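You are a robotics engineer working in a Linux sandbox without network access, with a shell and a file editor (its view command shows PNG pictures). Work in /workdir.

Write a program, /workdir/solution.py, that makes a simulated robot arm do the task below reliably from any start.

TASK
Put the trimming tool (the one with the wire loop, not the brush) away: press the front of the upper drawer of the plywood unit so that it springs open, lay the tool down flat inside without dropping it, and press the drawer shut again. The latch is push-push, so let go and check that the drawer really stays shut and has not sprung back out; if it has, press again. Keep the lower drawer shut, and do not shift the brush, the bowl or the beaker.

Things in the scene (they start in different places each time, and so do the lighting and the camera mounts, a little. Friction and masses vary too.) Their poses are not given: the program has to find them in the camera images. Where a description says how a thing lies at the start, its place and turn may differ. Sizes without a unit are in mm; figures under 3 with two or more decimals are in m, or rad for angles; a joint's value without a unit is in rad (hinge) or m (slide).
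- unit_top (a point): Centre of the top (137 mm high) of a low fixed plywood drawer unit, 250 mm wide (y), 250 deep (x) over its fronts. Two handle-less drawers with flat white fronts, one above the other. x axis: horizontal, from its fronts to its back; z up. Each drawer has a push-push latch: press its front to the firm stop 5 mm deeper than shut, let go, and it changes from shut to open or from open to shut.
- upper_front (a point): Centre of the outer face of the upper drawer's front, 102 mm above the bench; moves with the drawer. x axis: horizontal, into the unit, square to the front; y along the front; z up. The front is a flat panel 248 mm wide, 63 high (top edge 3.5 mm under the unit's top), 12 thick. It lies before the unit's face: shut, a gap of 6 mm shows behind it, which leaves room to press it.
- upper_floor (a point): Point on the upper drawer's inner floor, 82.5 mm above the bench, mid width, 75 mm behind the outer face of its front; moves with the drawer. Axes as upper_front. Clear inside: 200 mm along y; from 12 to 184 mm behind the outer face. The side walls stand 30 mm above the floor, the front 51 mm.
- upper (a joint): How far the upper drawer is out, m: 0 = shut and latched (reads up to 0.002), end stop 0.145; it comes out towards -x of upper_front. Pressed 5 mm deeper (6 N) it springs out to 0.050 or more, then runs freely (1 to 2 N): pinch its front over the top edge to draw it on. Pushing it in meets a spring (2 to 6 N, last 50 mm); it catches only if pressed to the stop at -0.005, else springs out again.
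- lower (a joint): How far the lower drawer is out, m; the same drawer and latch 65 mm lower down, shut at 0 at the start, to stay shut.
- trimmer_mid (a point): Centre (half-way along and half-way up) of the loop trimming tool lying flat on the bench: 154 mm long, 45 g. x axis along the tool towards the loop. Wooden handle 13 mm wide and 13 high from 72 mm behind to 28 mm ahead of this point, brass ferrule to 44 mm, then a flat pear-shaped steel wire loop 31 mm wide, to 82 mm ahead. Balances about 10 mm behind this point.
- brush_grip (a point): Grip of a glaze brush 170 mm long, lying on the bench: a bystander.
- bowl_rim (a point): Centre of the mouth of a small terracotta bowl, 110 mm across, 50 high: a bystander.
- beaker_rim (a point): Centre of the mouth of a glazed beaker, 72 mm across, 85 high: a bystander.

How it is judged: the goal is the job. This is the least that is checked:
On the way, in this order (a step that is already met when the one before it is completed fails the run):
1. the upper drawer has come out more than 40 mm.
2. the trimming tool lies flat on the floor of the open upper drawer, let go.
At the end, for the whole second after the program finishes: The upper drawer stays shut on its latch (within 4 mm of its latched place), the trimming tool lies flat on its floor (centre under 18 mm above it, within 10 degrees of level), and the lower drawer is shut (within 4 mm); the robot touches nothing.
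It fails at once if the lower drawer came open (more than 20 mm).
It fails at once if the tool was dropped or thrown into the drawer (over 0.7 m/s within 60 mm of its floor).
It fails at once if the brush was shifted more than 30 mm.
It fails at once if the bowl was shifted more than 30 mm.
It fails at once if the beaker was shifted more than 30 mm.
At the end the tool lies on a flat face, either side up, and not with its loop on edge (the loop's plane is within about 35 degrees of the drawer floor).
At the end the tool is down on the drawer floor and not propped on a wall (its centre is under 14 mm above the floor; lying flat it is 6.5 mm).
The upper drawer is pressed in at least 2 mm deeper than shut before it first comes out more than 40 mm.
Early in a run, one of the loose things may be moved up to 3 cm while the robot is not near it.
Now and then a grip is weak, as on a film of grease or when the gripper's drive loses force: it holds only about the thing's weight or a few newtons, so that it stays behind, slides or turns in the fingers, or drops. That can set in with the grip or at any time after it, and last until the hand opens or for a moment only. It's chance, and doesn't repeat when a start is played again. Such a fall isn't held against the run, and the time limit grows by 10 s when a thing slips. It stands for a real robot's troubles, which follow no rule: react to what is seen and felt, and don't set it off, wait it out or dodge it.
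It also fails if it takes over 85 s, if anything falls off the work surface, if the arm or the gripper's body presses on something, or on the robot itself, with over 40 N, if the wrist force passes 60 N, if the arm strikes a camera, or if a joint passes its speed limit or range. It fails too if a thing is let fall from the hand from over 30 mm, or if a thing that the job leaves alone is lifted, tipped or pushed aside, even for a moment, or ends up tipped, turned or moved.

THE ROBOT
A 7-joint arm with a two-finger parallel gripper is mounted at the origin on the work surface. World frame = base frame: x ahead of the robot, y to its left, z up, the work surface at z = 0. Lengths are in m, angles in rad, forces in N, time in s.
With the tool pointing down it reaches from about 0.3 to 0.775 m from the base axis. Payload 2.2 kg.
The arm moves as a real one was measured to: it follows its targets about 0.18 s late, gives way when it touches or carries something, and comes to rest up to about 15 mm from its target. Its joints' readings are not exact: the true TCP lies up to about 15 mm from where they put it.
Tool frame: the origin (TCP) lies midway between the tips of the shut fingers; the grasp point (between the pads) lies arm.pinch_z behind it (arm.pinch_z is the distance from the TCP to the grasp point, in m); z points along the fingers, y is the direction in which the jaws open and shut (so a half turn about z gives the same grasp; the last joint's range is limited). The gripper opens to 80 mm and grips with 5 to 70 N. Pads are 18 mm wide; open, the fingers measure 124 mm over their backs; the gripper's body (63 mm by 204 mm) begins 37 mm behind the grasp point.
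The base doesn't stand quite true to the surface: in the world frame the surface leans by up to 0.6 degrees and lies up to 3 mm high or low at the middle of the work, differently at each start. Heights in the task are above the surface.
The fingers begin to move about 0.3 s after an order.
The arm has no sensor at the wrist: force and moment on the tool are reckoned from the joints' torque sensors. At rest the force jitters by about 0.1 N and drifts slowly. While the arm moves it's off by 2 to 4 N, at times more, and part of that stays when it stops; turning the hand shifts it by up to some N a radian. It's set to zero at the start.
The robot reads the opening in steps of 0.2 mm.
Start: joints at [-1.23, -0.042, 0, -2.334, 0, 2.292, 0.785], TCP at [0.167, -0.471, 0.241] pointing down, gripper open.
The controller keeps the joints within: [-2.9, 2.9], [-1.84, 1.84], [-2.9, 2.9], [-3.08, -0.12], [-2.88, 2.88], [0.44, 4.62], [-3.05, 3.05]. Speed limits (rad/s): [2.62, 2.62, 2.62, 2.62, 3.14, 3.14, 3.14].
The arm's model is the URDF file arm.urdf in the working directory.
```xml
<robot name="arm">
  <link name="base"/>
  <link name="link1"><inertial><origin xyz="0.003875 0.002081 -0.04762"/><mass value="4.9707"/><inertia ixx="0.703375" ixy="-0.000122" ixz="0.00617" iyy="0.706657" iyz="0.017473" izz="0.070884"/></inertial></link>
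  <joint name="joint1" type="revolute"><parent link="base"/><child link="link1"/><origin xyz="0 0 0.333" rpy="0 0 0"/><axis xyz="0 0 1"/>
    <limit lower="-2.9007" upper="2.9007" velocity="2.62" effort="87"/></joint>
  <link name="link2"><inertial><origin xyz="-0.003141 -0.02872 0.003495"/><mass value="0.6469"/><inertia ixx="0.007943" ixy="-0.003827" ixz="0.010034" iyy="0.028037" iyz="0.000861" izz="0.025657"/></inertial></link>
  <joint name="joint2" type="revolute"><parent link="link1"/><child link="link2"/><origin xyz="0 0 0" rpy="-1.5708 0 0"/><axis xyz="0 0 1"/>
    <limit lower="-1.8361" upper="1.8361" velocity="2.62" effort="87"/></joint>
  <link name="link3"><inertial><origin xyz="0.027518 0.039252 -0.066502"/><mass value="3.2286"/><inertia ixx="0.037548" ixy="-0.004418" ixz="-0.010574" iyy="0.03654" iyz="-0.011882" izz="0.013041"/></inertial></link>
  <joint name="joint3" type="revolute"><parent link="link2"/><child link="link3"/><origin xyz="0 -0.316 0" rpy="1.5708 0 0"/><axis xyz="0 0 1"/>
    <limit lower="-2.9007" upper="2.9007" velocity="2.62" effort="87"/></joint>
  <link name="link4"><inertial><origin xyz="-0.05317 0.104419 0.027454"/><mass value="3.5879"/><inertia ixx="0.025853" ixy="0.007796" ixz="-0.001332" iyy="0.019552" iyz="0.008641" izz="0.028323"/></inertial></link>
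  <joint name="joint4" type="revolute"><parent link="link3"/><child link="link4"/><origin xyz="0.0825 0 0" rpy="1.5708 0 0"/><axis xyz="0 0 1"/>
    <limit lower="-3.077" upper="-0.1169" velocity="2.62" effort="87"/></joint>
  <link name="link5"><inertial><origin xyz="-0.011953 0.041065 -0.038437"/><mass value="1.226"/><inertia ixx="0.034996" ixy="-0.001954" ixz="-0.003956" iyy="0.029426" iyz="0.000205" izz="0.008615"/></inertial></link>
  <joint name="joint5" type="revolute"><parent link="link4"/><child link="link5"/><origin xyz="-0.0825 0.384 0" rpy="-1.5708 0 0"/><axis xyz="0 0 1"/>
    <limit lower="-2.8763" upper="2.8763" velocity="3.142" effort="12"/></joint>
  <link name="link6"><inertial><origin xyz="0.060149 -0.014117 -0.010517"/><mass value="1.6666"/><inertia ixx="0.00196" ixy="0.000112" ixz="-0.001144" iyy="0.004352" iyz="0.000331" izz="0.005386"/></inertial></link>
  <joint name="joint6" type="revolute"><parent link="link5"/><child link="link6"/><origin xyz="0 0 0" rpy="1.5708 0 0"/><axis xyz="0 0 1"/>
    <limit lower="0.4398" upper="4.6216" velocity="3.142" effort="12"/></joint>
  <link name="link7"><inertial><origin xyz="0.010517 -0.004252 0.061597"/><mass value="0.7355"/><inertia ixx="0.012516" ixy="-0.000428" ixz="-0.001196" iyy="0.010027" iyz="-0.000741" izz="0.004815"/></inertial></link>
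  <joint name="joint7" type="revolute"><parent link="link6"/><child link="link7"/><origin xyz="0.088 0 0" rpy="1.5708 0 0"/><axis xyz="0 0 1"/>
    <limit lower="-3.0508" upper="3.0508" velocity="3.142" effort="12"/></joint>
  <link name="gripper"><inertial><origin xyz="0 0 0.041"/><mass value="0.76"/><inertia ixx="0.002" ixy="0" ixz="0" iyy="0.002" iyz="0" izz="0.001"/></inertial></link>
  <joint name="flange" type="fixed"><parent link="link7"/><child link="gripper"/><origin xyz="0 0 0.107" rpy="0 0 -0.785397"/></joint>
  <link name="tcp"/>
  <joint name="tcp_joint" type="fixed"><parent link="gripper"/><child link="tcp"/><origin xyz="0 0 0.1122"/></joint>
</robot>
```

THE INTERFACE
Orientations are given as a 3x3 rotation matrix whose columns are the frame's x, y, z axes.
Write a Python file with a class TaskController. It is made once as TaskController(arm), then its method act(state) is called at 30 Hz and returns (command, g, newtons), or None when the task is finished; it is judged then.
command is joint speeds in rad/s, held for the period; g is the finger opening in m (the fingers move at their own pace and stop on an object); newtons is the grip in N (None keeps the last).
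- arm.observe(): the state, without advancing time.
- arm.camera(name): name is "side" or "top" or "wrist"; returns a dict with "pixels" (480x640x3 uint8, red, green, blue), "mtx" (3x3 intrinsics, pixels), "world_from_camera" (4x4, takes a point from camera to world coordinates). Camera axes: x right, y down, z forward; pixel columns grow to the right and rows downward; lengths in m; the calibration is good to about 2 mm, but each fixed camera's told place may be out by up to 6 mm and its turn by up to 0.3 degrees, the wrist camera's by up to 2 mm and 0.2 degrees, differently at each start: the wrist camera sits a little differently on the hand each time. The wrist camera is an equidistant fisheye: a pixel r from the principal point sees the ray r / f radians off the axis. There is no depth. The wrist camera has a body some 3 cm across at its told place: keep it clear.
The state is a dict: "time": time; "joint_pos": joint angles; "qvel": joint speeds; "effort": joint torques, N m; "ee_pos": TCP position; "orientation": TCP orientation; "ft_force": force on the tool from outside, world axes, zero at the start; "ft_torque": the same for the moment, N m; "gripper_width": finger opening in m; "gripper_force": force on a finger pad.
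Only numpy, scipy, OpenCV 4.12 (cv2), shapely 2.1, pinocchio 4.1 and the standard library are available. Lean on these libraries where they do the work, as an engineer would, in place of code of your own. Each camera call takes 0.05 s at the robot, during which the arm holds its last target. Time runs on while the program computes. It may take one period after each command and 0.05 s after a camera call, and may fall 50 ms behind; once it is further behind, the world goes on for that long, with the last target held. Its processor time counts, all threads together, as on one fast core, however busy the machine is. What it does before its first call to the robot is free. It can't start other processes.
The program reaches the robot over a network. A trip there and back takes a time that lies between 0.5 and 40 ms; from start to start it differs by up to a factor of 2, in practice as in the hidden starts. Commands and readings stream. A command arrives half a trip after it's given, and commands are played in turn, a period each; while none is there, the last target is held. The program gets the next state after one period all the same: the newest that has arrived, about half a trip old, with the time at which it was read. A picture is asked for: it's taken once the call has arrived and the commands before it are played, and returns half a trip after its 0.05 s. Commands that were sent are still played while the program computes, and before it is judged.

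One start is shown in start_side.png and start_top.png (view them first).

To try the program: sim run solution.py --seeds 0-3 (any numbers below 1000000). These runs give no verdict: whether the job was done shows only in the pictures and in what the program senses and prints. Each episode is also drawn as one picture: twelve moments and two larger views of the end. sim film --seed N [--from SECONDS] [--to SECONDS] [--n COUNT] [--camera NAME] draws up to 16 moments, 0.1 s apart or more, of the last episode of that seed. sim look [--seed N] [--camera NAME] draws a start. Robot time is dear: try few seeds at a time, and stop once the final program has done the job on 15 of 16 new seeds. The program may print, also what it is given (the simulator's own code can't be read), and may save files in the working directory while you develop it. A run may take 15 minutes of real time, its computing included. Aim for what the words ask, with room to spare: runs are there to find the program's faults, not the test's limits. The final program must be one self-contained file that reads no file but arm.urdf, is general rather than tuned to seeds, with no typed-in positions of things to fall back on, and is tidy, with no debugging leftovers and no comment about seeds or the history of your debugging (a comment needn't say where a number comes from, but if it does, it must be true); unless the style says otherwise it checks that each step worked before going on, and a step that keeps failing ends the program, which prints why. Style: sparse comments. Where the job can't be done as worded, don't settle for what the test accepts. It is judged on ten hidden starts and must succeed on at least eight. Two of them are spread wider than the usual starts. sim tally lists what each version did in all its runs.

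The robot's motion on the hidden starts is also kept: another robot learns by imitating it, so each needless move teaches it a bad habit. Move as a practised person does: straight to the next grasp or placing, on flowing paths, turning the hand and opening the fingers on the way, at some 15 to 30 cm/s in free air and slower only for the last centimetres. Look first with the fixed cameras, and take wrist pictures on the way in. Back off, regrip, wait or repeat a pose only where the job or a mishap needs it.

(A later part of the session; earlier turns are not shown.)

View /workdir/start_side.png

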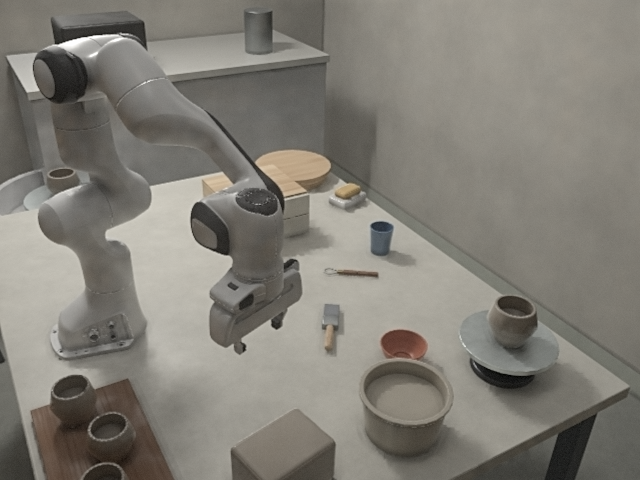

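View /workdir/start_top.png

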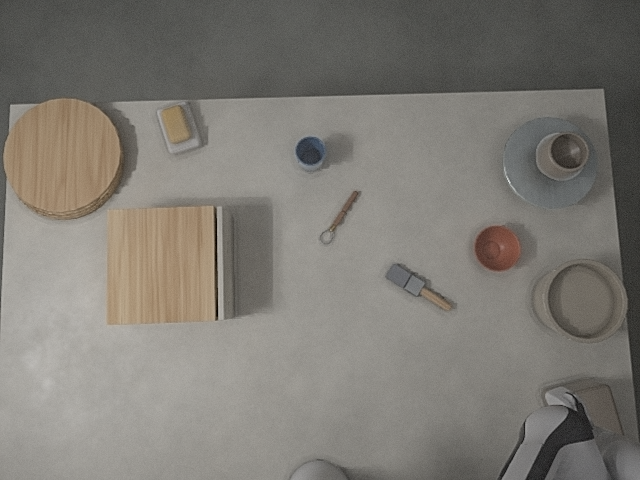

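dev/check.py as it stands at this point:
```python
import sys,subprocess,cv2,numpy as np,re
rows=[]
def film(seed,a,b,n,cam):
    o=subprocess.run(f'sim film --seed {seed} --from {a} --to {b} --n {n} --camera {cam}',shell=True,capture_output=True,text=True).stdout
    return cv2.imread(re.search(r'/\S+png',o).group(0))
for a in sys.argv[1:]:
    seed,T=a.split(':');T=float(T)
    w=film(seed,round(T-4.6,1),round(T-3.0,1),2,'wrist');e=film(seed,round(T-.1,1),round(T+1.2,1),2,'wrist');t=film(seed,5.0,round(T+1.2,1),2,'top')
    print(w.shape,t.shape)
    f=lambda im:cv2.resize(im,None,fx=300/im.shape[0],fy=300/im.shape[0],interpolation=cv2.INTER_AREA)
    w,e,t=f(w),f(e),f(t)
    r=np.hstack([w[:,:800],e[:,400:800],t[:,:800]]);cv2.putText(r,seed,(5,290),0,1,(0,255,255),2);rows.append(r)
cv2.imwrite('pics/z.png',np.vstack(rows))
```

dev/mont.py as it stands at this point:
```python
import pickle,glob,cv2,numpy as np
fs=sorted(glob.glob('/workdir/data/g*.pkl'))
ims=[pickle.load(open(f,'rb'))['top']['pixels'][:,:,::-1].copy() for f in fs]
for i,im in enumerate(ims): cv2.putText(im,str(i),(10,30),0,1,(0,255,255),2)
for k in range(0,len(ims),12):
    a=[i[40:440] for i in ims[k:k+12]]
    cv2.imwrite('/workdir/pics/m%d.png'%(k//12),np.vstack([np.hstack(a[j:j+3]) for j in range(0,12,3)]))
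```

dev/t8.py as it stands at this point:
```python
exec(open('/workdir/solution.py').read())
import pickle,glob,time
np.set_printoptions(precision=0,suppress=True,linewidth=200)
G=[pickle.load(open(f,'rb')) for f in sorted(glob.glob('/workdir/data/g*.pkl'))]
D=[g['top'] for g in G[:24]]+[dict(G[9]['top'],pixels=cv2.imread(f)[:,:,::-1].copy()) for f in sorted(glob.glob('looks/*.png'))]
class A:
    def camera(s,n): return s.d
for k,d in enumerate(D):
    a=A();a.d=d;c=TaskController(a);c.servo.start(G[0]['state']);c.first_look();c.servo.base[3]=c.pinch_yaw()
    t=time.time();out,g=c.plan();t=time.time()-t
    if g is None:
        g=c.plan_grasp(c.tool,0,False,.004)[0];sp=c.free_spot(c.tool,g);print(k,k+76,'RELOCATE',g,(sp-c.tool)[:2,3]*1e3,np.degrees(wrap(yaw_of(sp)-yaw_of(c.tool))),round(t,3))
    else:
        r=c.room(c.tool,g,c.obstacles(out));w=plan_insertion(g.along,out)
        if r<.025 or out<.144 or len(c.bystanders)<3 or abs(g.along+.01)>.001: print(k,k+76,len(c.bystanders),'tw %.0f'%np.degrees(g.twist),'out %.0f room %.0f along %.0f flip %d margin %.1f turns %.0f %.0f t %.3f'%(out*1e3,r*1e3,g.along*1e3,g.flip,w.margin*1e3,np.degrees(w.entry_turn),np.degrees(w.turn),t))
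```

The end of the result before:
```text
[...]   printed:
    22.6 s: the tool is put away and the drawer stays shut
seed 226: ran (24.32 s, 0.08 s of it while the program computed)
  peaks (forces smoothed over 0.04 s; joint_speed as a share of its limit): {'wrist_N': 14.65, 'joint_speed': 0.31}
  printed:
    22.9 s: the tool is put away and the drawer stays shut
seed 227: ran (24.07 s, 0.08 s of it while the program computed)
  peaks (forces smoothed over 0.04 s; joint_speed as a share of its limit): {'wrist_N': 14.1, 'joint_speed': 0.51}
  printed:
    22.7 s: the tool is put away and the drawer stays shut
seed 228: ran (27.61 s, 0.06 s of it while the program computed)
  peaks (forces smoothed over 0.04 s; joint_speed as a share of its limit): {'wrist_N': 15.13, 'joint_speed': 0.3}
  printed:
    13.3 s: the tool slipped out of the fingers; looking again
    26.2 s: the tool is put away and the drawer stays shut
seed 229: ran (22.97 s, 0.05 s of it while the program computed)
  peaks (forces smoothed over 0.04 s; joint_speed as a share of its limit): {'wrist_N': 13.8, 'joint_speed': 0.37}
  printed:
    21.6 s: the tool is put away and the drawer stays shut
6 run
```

```bash
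cd /workdir && python dev/check.py 224:21.1 225:22.6 226:22.9 227:22.7 228:26.2 229:21.6 >/dev/null; sim film --seed 228 --from 12 --to 18 --n 12 --camera wrist
```

View /workdir/pics/z.png

```text
picture: /workdir/pics/part_32_228.png
```

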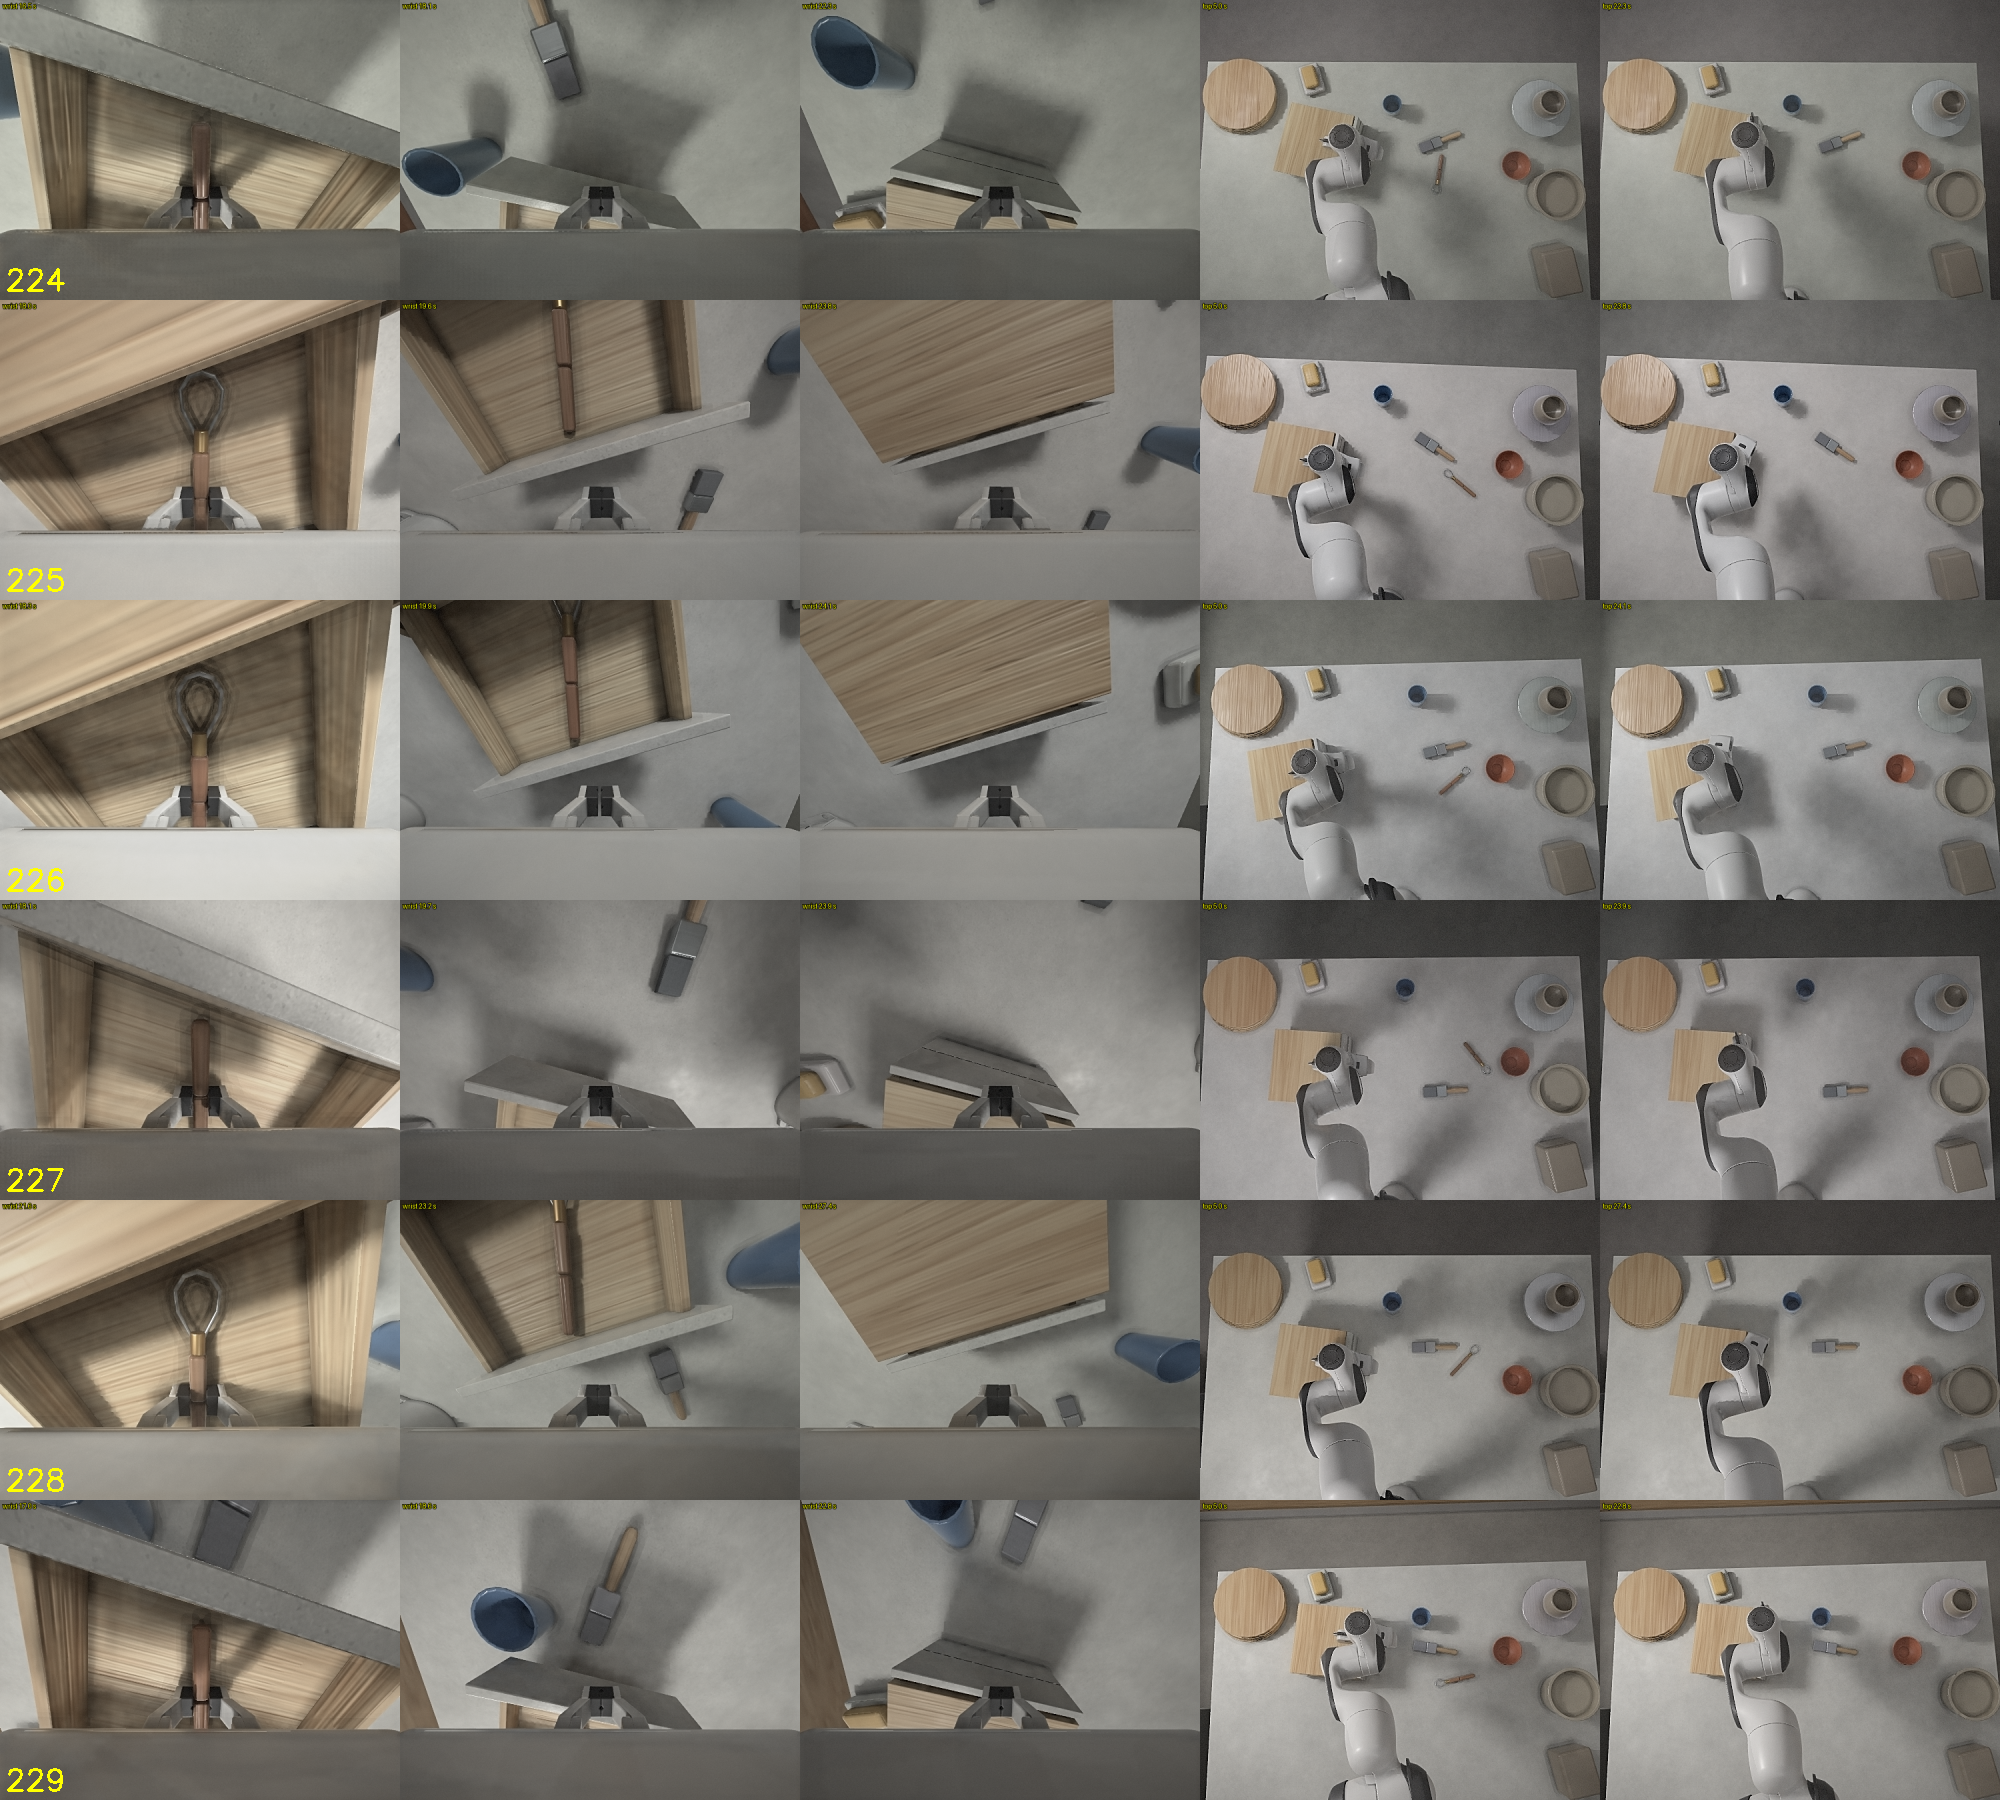

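View /workdir/pics/part_32_228.png

```bash
cd /workdir && cat > dev/t20.py <<'E'
exec(open('/workdir/solution.py').read())
import pickle,glob,time
np.set_printoptions(precision=1,suppress=True,linewidth=200)
for out in (.076,.08,.085,.09,.095,.1,.109): print(out,np.array([plan_insertion(a,out).margin*1e3 for a in BALANCE+np.arange(-3,4)*.008]))
G=[pickle.load(open(f,'rb')) for f in sorted(glob.glob('/workdir/data/g*.pkl'))]
D=[g['top'] for g in G[:24]]+[dict(G[9]['top'],pixels=cv2.imread(f)[:,:,::-1].copy()) for f in sorted(glob.glob('looks/*.png'))]
class A:
    def camera(s,n): return s.d
S=[]
for d in D:
    a=A();a.d=d;c=TaskController(a);c.servo.start(G[0]['state']);c.first_look();S.append(c)
U=np.array([[*c.unit[:2,3],yaw_of(c.unit)] for c in S]);T=np.array([c.tool[:2,3] for c in S])
B={k:np.array([c.bystanders[k][0].centroid.coords[0] for c in S]) for k in ('beaker','bowl','brush')}
for n,v in dict(unit=U,tool=T,**B).items(): print(n,v.min(0)*1e3,v.max(0)*1e3)
# widened layouts, planner only
rng=np.random.default_rng(0);res={}
def wide(v,k=1.3): m=(v.min(0)+v.max(0))/2;return m+k*(v.max(0)-m)*rng.uniform(-1,1,v.shape[1])
c=S[0];n=0
while n<300:
    u=wide(U);c.unit=c.unit_seen=frame([*u[:2],0],u[2]);c.tool=c.home=frame([*wide(T),HALF_THICK],rng.uniform(-3.14,3.14))
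    br=S[rng.integers(64)].bystanders['brush'][0];o=wide(B['brush'])-br.centroid.coords[0]
    c.bystanders=dict(beaker=(Point(wide(B['beaker'])).buffer(.037,6),.085),bowl=(Point(wide(B['bowl'])).buffer(.056,6),.05),brush=(placed(br,frame([*o,0])),.022))
    sh=[s for s,_ in c.obstacles(0)]+[placed(TRIMMER_OUTLINE,c.tool)]
    if min(a.distance(b) for i,a in enumerate(sh) for b in sh[:i])<.015: continue
    n+=1;c.servo.base[3]=c.pinch_yaw()
    try:
        out,g=c.plan();r='direct'
        if g is None:
            g=c.plan_grasp(c.tool,0,False,.004)[0]
            if g is None: r='noroom'
            else: c.free_spot(swung(c.tool,g),g._replace(twist=0.));r='reloc'
    except GiveUp as e: r=str(e)
    res[r]=res.get(r,0)+1
print(res)
E
python dev/t20.py
```

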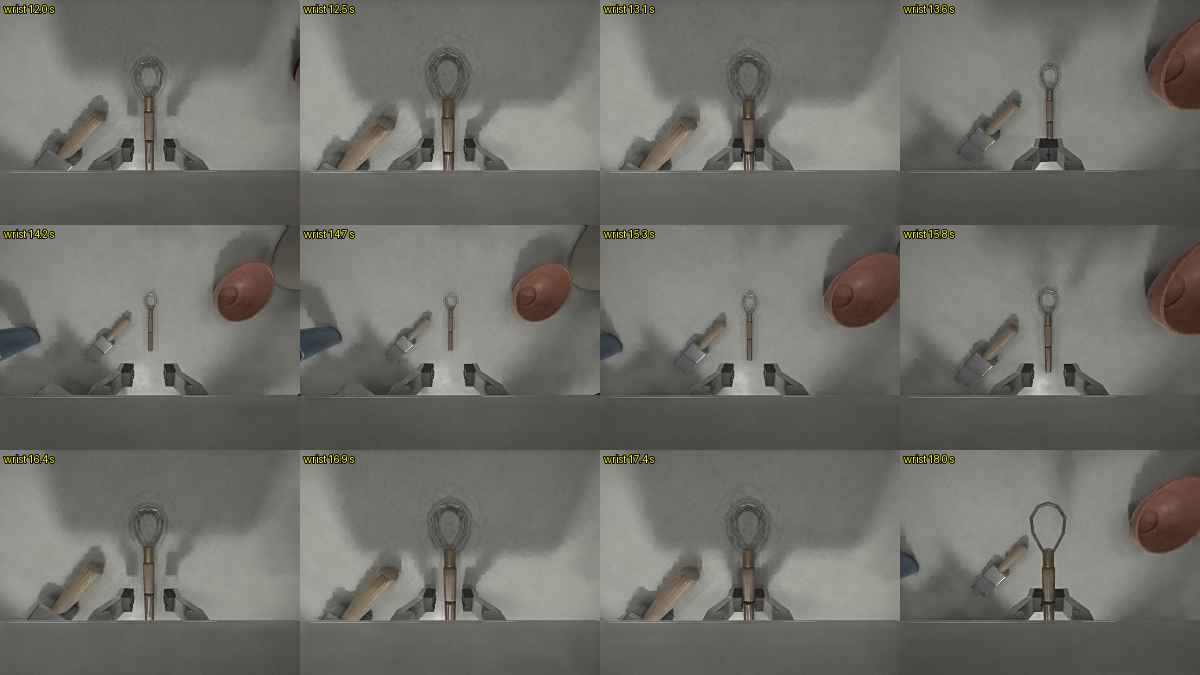

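```text
0.076 [  6.3   2.3  -1.7  -5.7  -9.7 -13.7 -17.7]
0.08 [  8.3   4.3   0.3  -3.7  -7.7 -11.7 -15.7]
0.085 [  9.    6.8   2.8  -1.2  -5.2  -9.2 -13.2]
0.09 [  9.    9.    5.3   1.3  -2.7  -6.7 -10.7]
0.095 [ 9.   9.   7.8  3.8 -0.2 -4.2 -8.2]
0.1 [ 9.   9.   9.   6.3  2.3 -1.7 -5.7]
0.109 [ 9.   9.2  9.   9.   6.8  2.8 -1.2]
unit [ 402.3   44.9 1269.7] [ 680.8  310.5 1819.5]
tool [ 341.6 -316.5] [718.5 -17.1]
beaker [ 717.  -113.6] [874.   90.7]
bowl [ 461.  -481.6] [ 594.8 -358. ]
brush [ 327.6 -288. ] [ 720.4 -115.3]
{'direct': 249, 'reloc': 33, 'the beaker stands so close that the drawer cannot open far enough': 15, 'noroom': 3}
```

```bash
cd /workdir && sim run solution.py --seeds 230-235 | grep -v drawn
```

```text
seed 230: ran (28.88 s, 0.15 s of it while the program computed)
  peaks (forces smoothed over 0.04 s; joint_speed as a share of its limit): {'wrist_N': 14.31, 'joint_speed': 0.43}
  printed:
    27.5 s: the tool is put away and the drawer stays shut
seed 231: ran (23.65 s, 0.06 s of it while the program computed)
  peaks (forces smoothed over 0.04 s; joint_speed as a share of its limit): {'wrist_N': 16.16, 'joint_speed': 0.36}
  printed:
    22.2 s: the tool is put away and the drawer stays shut
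seed 232: ran (35.31 s, 0.07 s of it while the program computed)
  peaks (forces smoothed over 0.04 s; joint_speed as a share of its limit): {'wrist_N': 16.02, 'joint_speed': 0.3}
  printed:
    19.9 s: the tool moved in the fingers; looking again
    33.9 s: the tool is put away and the drawer stays shut
seed 233: ran (22.5 s, 0.07 s of it while the program computed)
  peaks (forces smoothed over 0.04 s; joint_speed as a share of its limit): {'wrist_N': 13.6, 'joint_speed': 0.69}
  printed:
    21.1 s: the tool is put away and the drawer stays shut
seed 234: ran (23.49 s)
  peaks (forces smoothed over 0.04 s; joint_speed as a share of its limit): {'wrist_N': 16.02, 'joint_speed': 0.57}
  printed:
    22.1 s: the tool is put away and the drawer stays shut
seed 235: ran (10.98 s, 0.07 s of it while the program computed)
  peaks (forces smoothed over 0.04 s; joint_speed as a share of its limit): {'wrist_N': 14.88, 'joint_speed': 0.28}
  printed:
    Stopped: there is no room for the hand around the tool
6 run
```

```bash
cd /workdir && ls -t pics/film*235.png | head -1; cp $(ls -t pics/film*235.png | head -1) pics/z1.png; cp $(sim film --seed 232 --from 12.5 --to 20 --n 16 --camera wrist | grep -o '/.*png') pics/z2.png
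```

View /workdir/pics/z1.png

View /workdir/pics/z2.png

```text
pics/film_85_235.png
```

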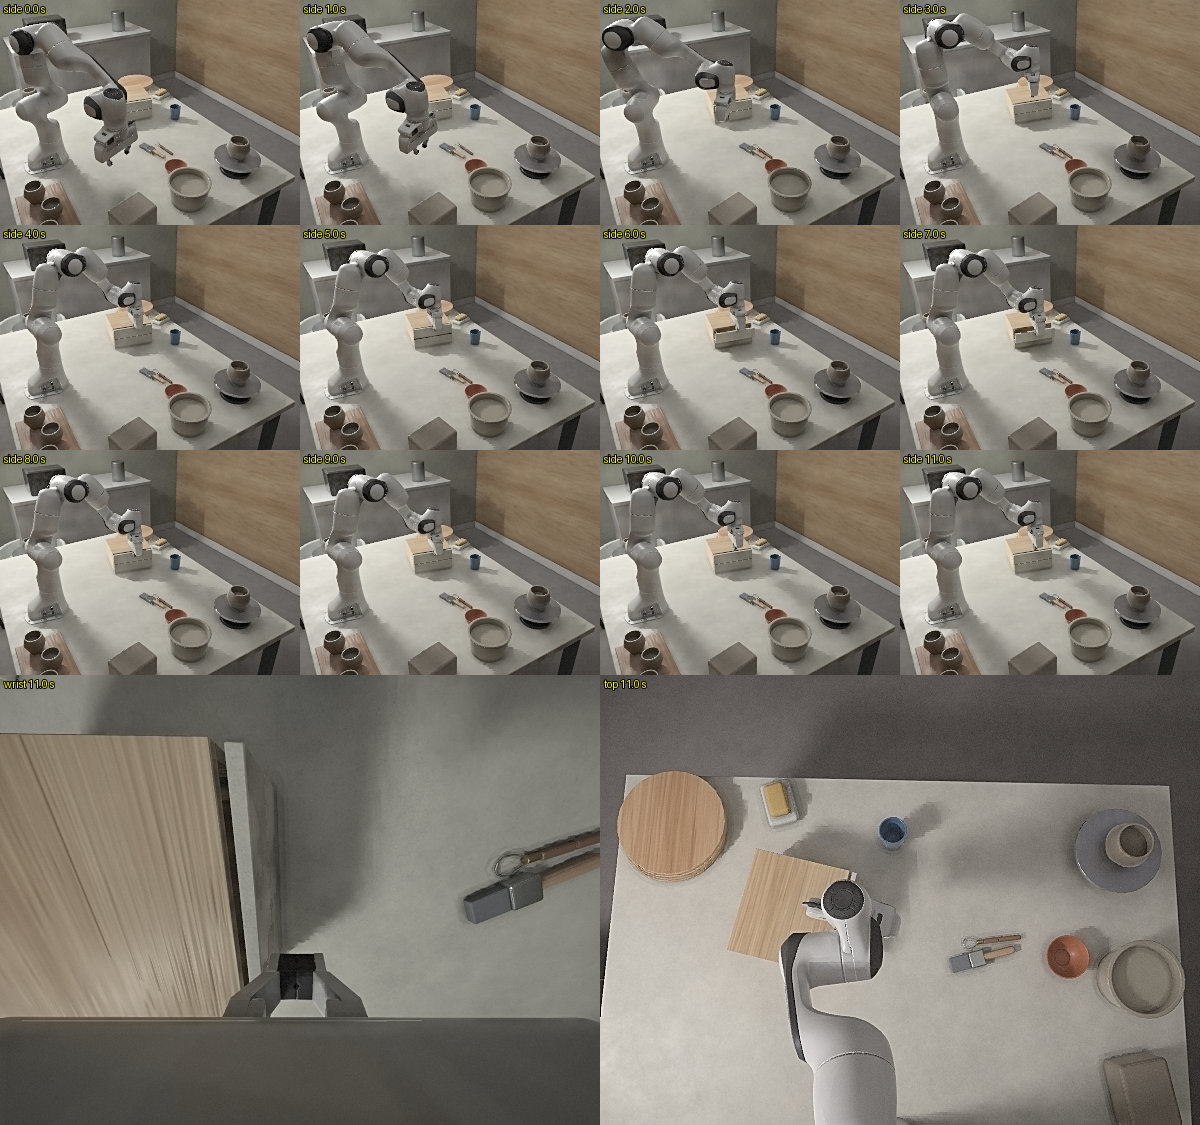

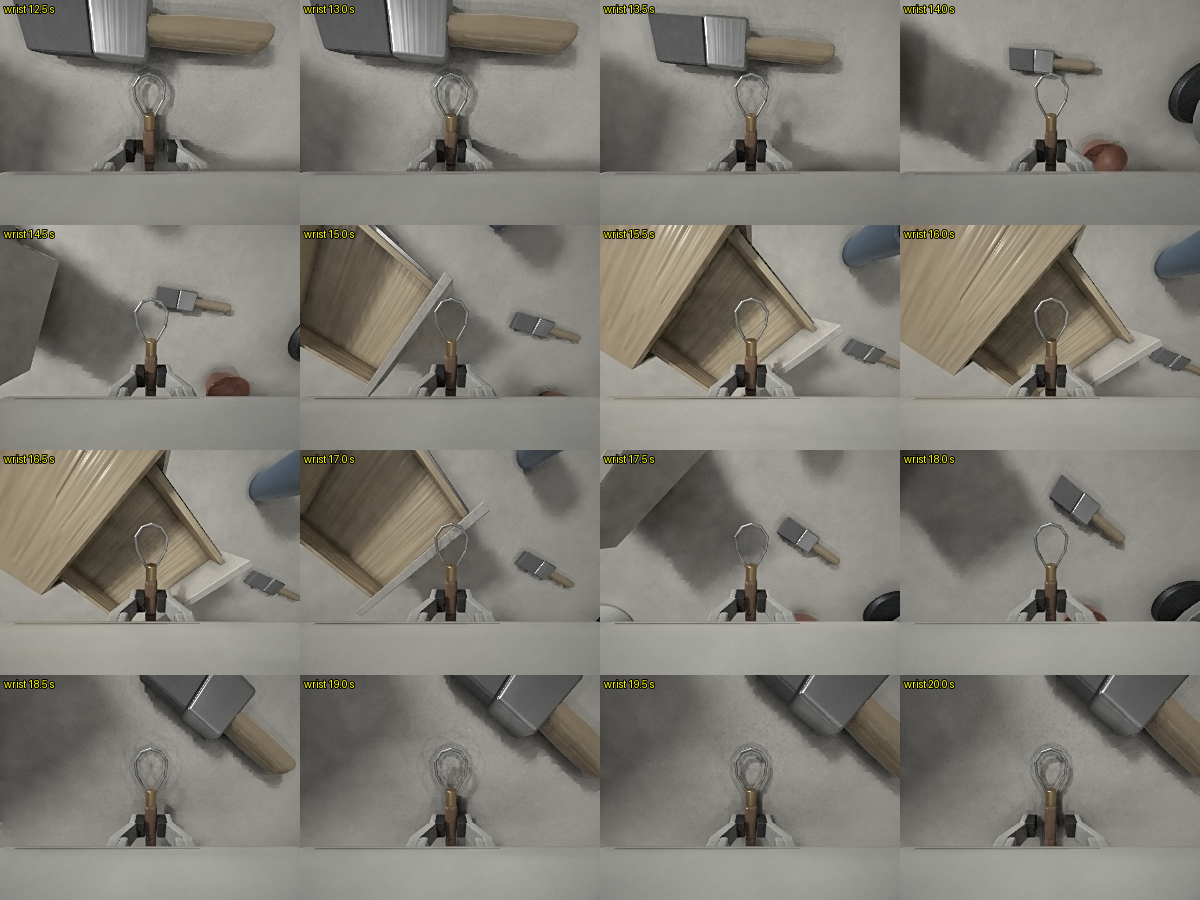

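```bash
cd /workdir && python dev/check.py 230:27.5 231:22.2 232:33.9 233:21.1 234:22.1 >/dev/null
sed '/^# widened/,$d' dev/t20.py | grep -v "^for out in" > dev/t21.py; cat >> dev/t21.py <<'E'
rng=np.random.default_rng(0);res={}
for c in S:
    t0=c.tool;c.servo.base[3]=c.pinch_yaw();c.out=.05;n=0
    while n<8:
        a=rng.uniform(0,6.28);c.tool=frame(rng.uniform(.02,.03)*np.array([np.cos(a),np.sin(a),0]))@t0
        if min(s.distance(placed(TRIMMER_OUTLINE,c.tool)) for s,_ in c.obstacles(0))<.002: continue
        n+=1
        try:
            out,g=c.plan()
            if g is None: r='reloc' if (c.plan_grasp(c.tool,.05,False,.004)[0] or c.plan_grasp(c.tool,0,False,.004)[0]) else 'noroom'
            else: r='forward grasp' if g.flip>0 and g.along>.003 else 'direct'
        except GiveUp as e: r=str(e)
        res[r]=res.get(r,0)+1
print(res)
E
python dev/t21.py | tail -1
```

View /workdir/pics/z.png

```text
{'direct': 491, 'reloc': 16, 'noroom': 5}
```

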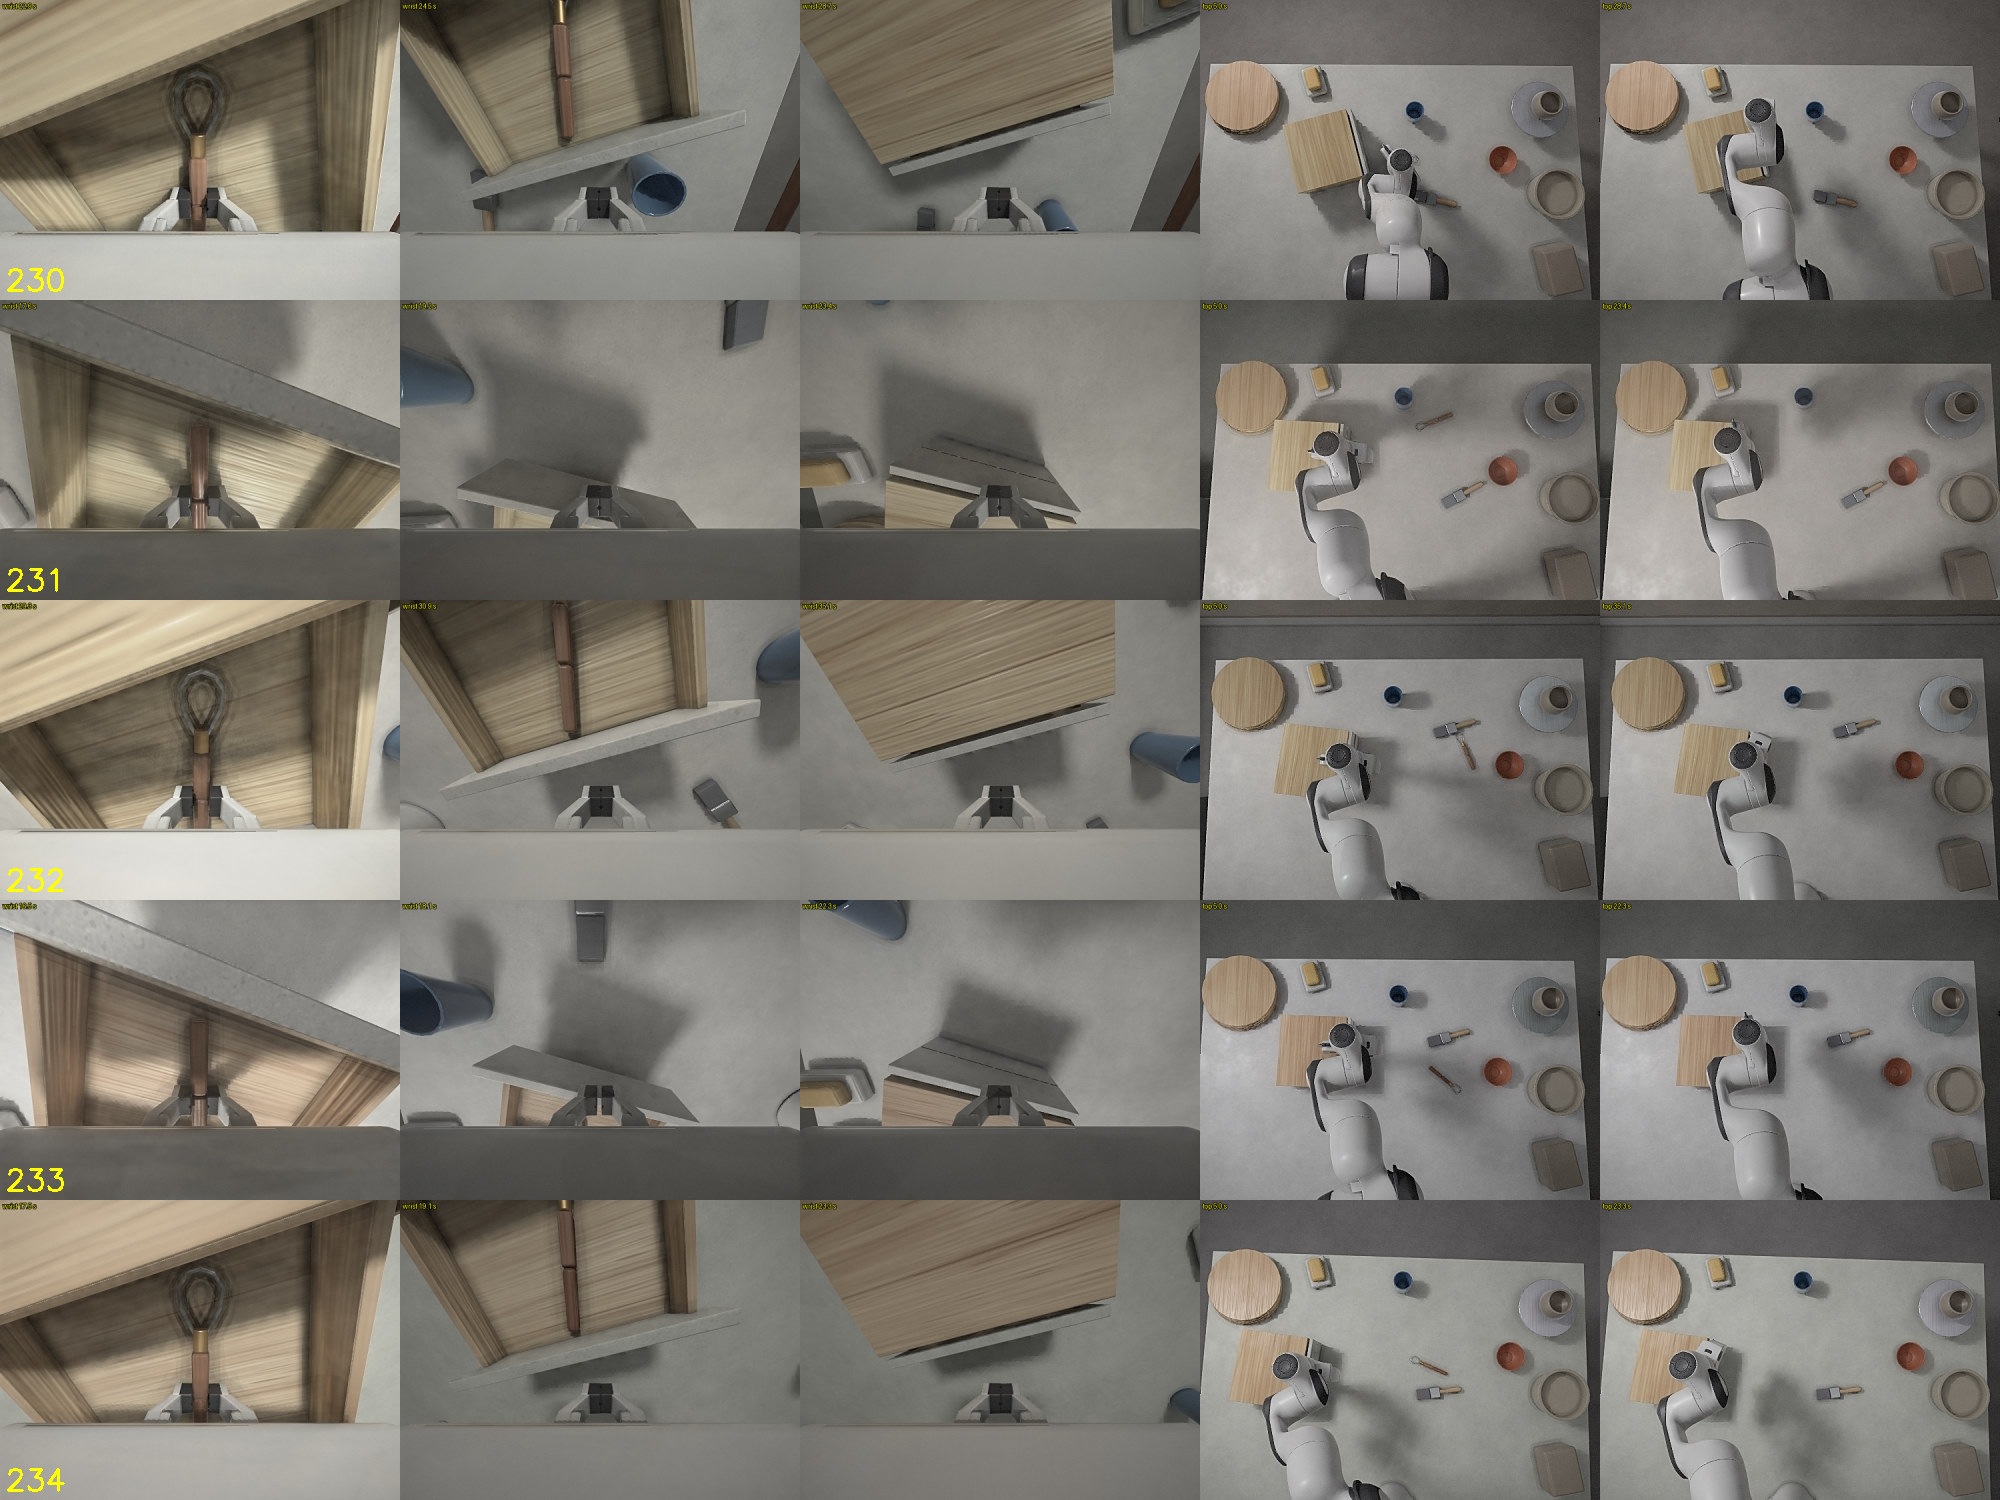

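```bash
cd /workdir && sim tally | tail -12; grep -nE "#|print\(|open\(|dbg|seed" solution.py
```

```text
version 12, dev/drop0.py: 2 runs, on seeds 8,10; peak wrist force 16 N, highest fall 24 mm, largest shift of a thing to be left alone 0 mm
version 13, dev/drop1.py: 4 runs, on seeds 10-11; peak wrist force 16 N, highest fall 104 mm, largest shift of a thing to be left alone 0 mm
version 14, dev/drop2.py: 1 runs, on seeds 11; peak wrist force 16 N, highest fall 106 mm, largest shift of a thing to be left alone 0 mm
version 15, dev/drop3.py: 1 runs, on seeds 12; peak wrist force 16 N, highest fall 36 mm, largest shift of a thing to be left alone 0 mm
version 16, dev/shallow.py: 1 runs, on seeds 13; peak wrist force 16 N, highest fall 0 mm, largest shift of a thing to be left alone 0 mm
version 17, dev/drop2.py: 1 runs, on seeds 14; peak wrist force 14 N, highest fall 8 mm, largest shift of a thing to be left alone 0 mm
version 18, dev/drop3.py: 1 runs, on seeds 15; peak wrist force 17 N, highest fall 20 mm, largest shift of a thing to be left alone 0 mm
version 19, solution.py: 4 runs, on seeds 200-203; peak wrist force 16 N, highest fall 0 mm, largest shift of a thing to be left alone 0 mm
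version 20, dev/dbg.py: 1 runs, on seeds 202; peak wrist force 15 N, highest fall 0 mm, largest shift of a thing to be left alone 0 mm
version 21, solution.py: 4 runs, on seeds 210-213; peak wrist force 16 N, highest fall 0 mm, largest shift of a thing to be left alone 0 mm
version 22, dev/dbg.py: 1 runs, on seeds 212; peak wrist force 15 N, highest fall 0 mm, largest shift of a thing to be left alone 0 mm
version 23, solution.py as it stands: 17 runs, on seeds 212,220-235; peak wrist force 16 N, highest fall 0 mm, largest shift of a thing to be left alone 0 mm
24:# Unit frame: origin on the bench under the middle of the shut fronts' outer face, x into the unit.
30:# Trimmer frame: origin at its centre, x towards the loop.
49:# ---------------------------------------------------------------- geometry
86:# ---------------------------------------------------------------- seeing
183:    # Only the side that faces away from the camera shows the true outline of the top.
242:        # Plywood and the brush are yellower than the handle, the bowl is redder.
266:# A model edge from a to b, across which `feature` falls (kind 1), rises (-1) or dips (0) towards `out`.
267:# Edges that `swell` share one unknown offset in pixels, as blur gives a thin thing's sides.
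354:        # The fingers hide most of a held tool.
380:    # Nothing bluer than grey sets the baseline, and the drawer's wood runs on unbroken to the unit.
394:# ---------------------------------------------------------------- planning
396:# Place along the trimmer, +1 if the wrist camera is on the loop's side, the angle through which the shutting
397:# jaws swing the tool, and the hand's yaw.
399:# Hand positions behind the drawer's outer face, and the tool's angles to the drawer's x axis.
482:# ---------------------------------------------------------------- moving
501:    # Joint and task-space terms of a model that was checked against the arm's logged motion.
579:        # An error along the path that a little more or less delay would explain is not fed back.
602:# ---------------------------------------------------------------- the job
622:            print("Stopped:", why)
640:                print(f"{self.state['time']:.1f} s: {why}; looking again")
644:        print(f"{self.state['time']:.1f} s: the tool is put away and the drawer stays shut")
657:            yield from self.spring_open()
666:    # ------------------------------------------------------------ looking
708:        # Clear of the walls, the tool has nothing to be propped on.
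713:    # ------------------------------------------------------------ choosing
800:    # ------------------------------------------------------------ motions
881:    # ------------------------------------------------------------ the drawer
941:    def spring_open(self):
1012:            print(f"{self.state['time']:.1f} s: the drawer has sprung back out; pressing again")
1017:    # ------------------------------------------------------------ the tool
1085:        # If a fresh grasp looks no better, the picture is the likelier culprit, and touch guards the way down.
1101:        # A light grip lets a tool that hangs askew pivot flat as it touches down.
```

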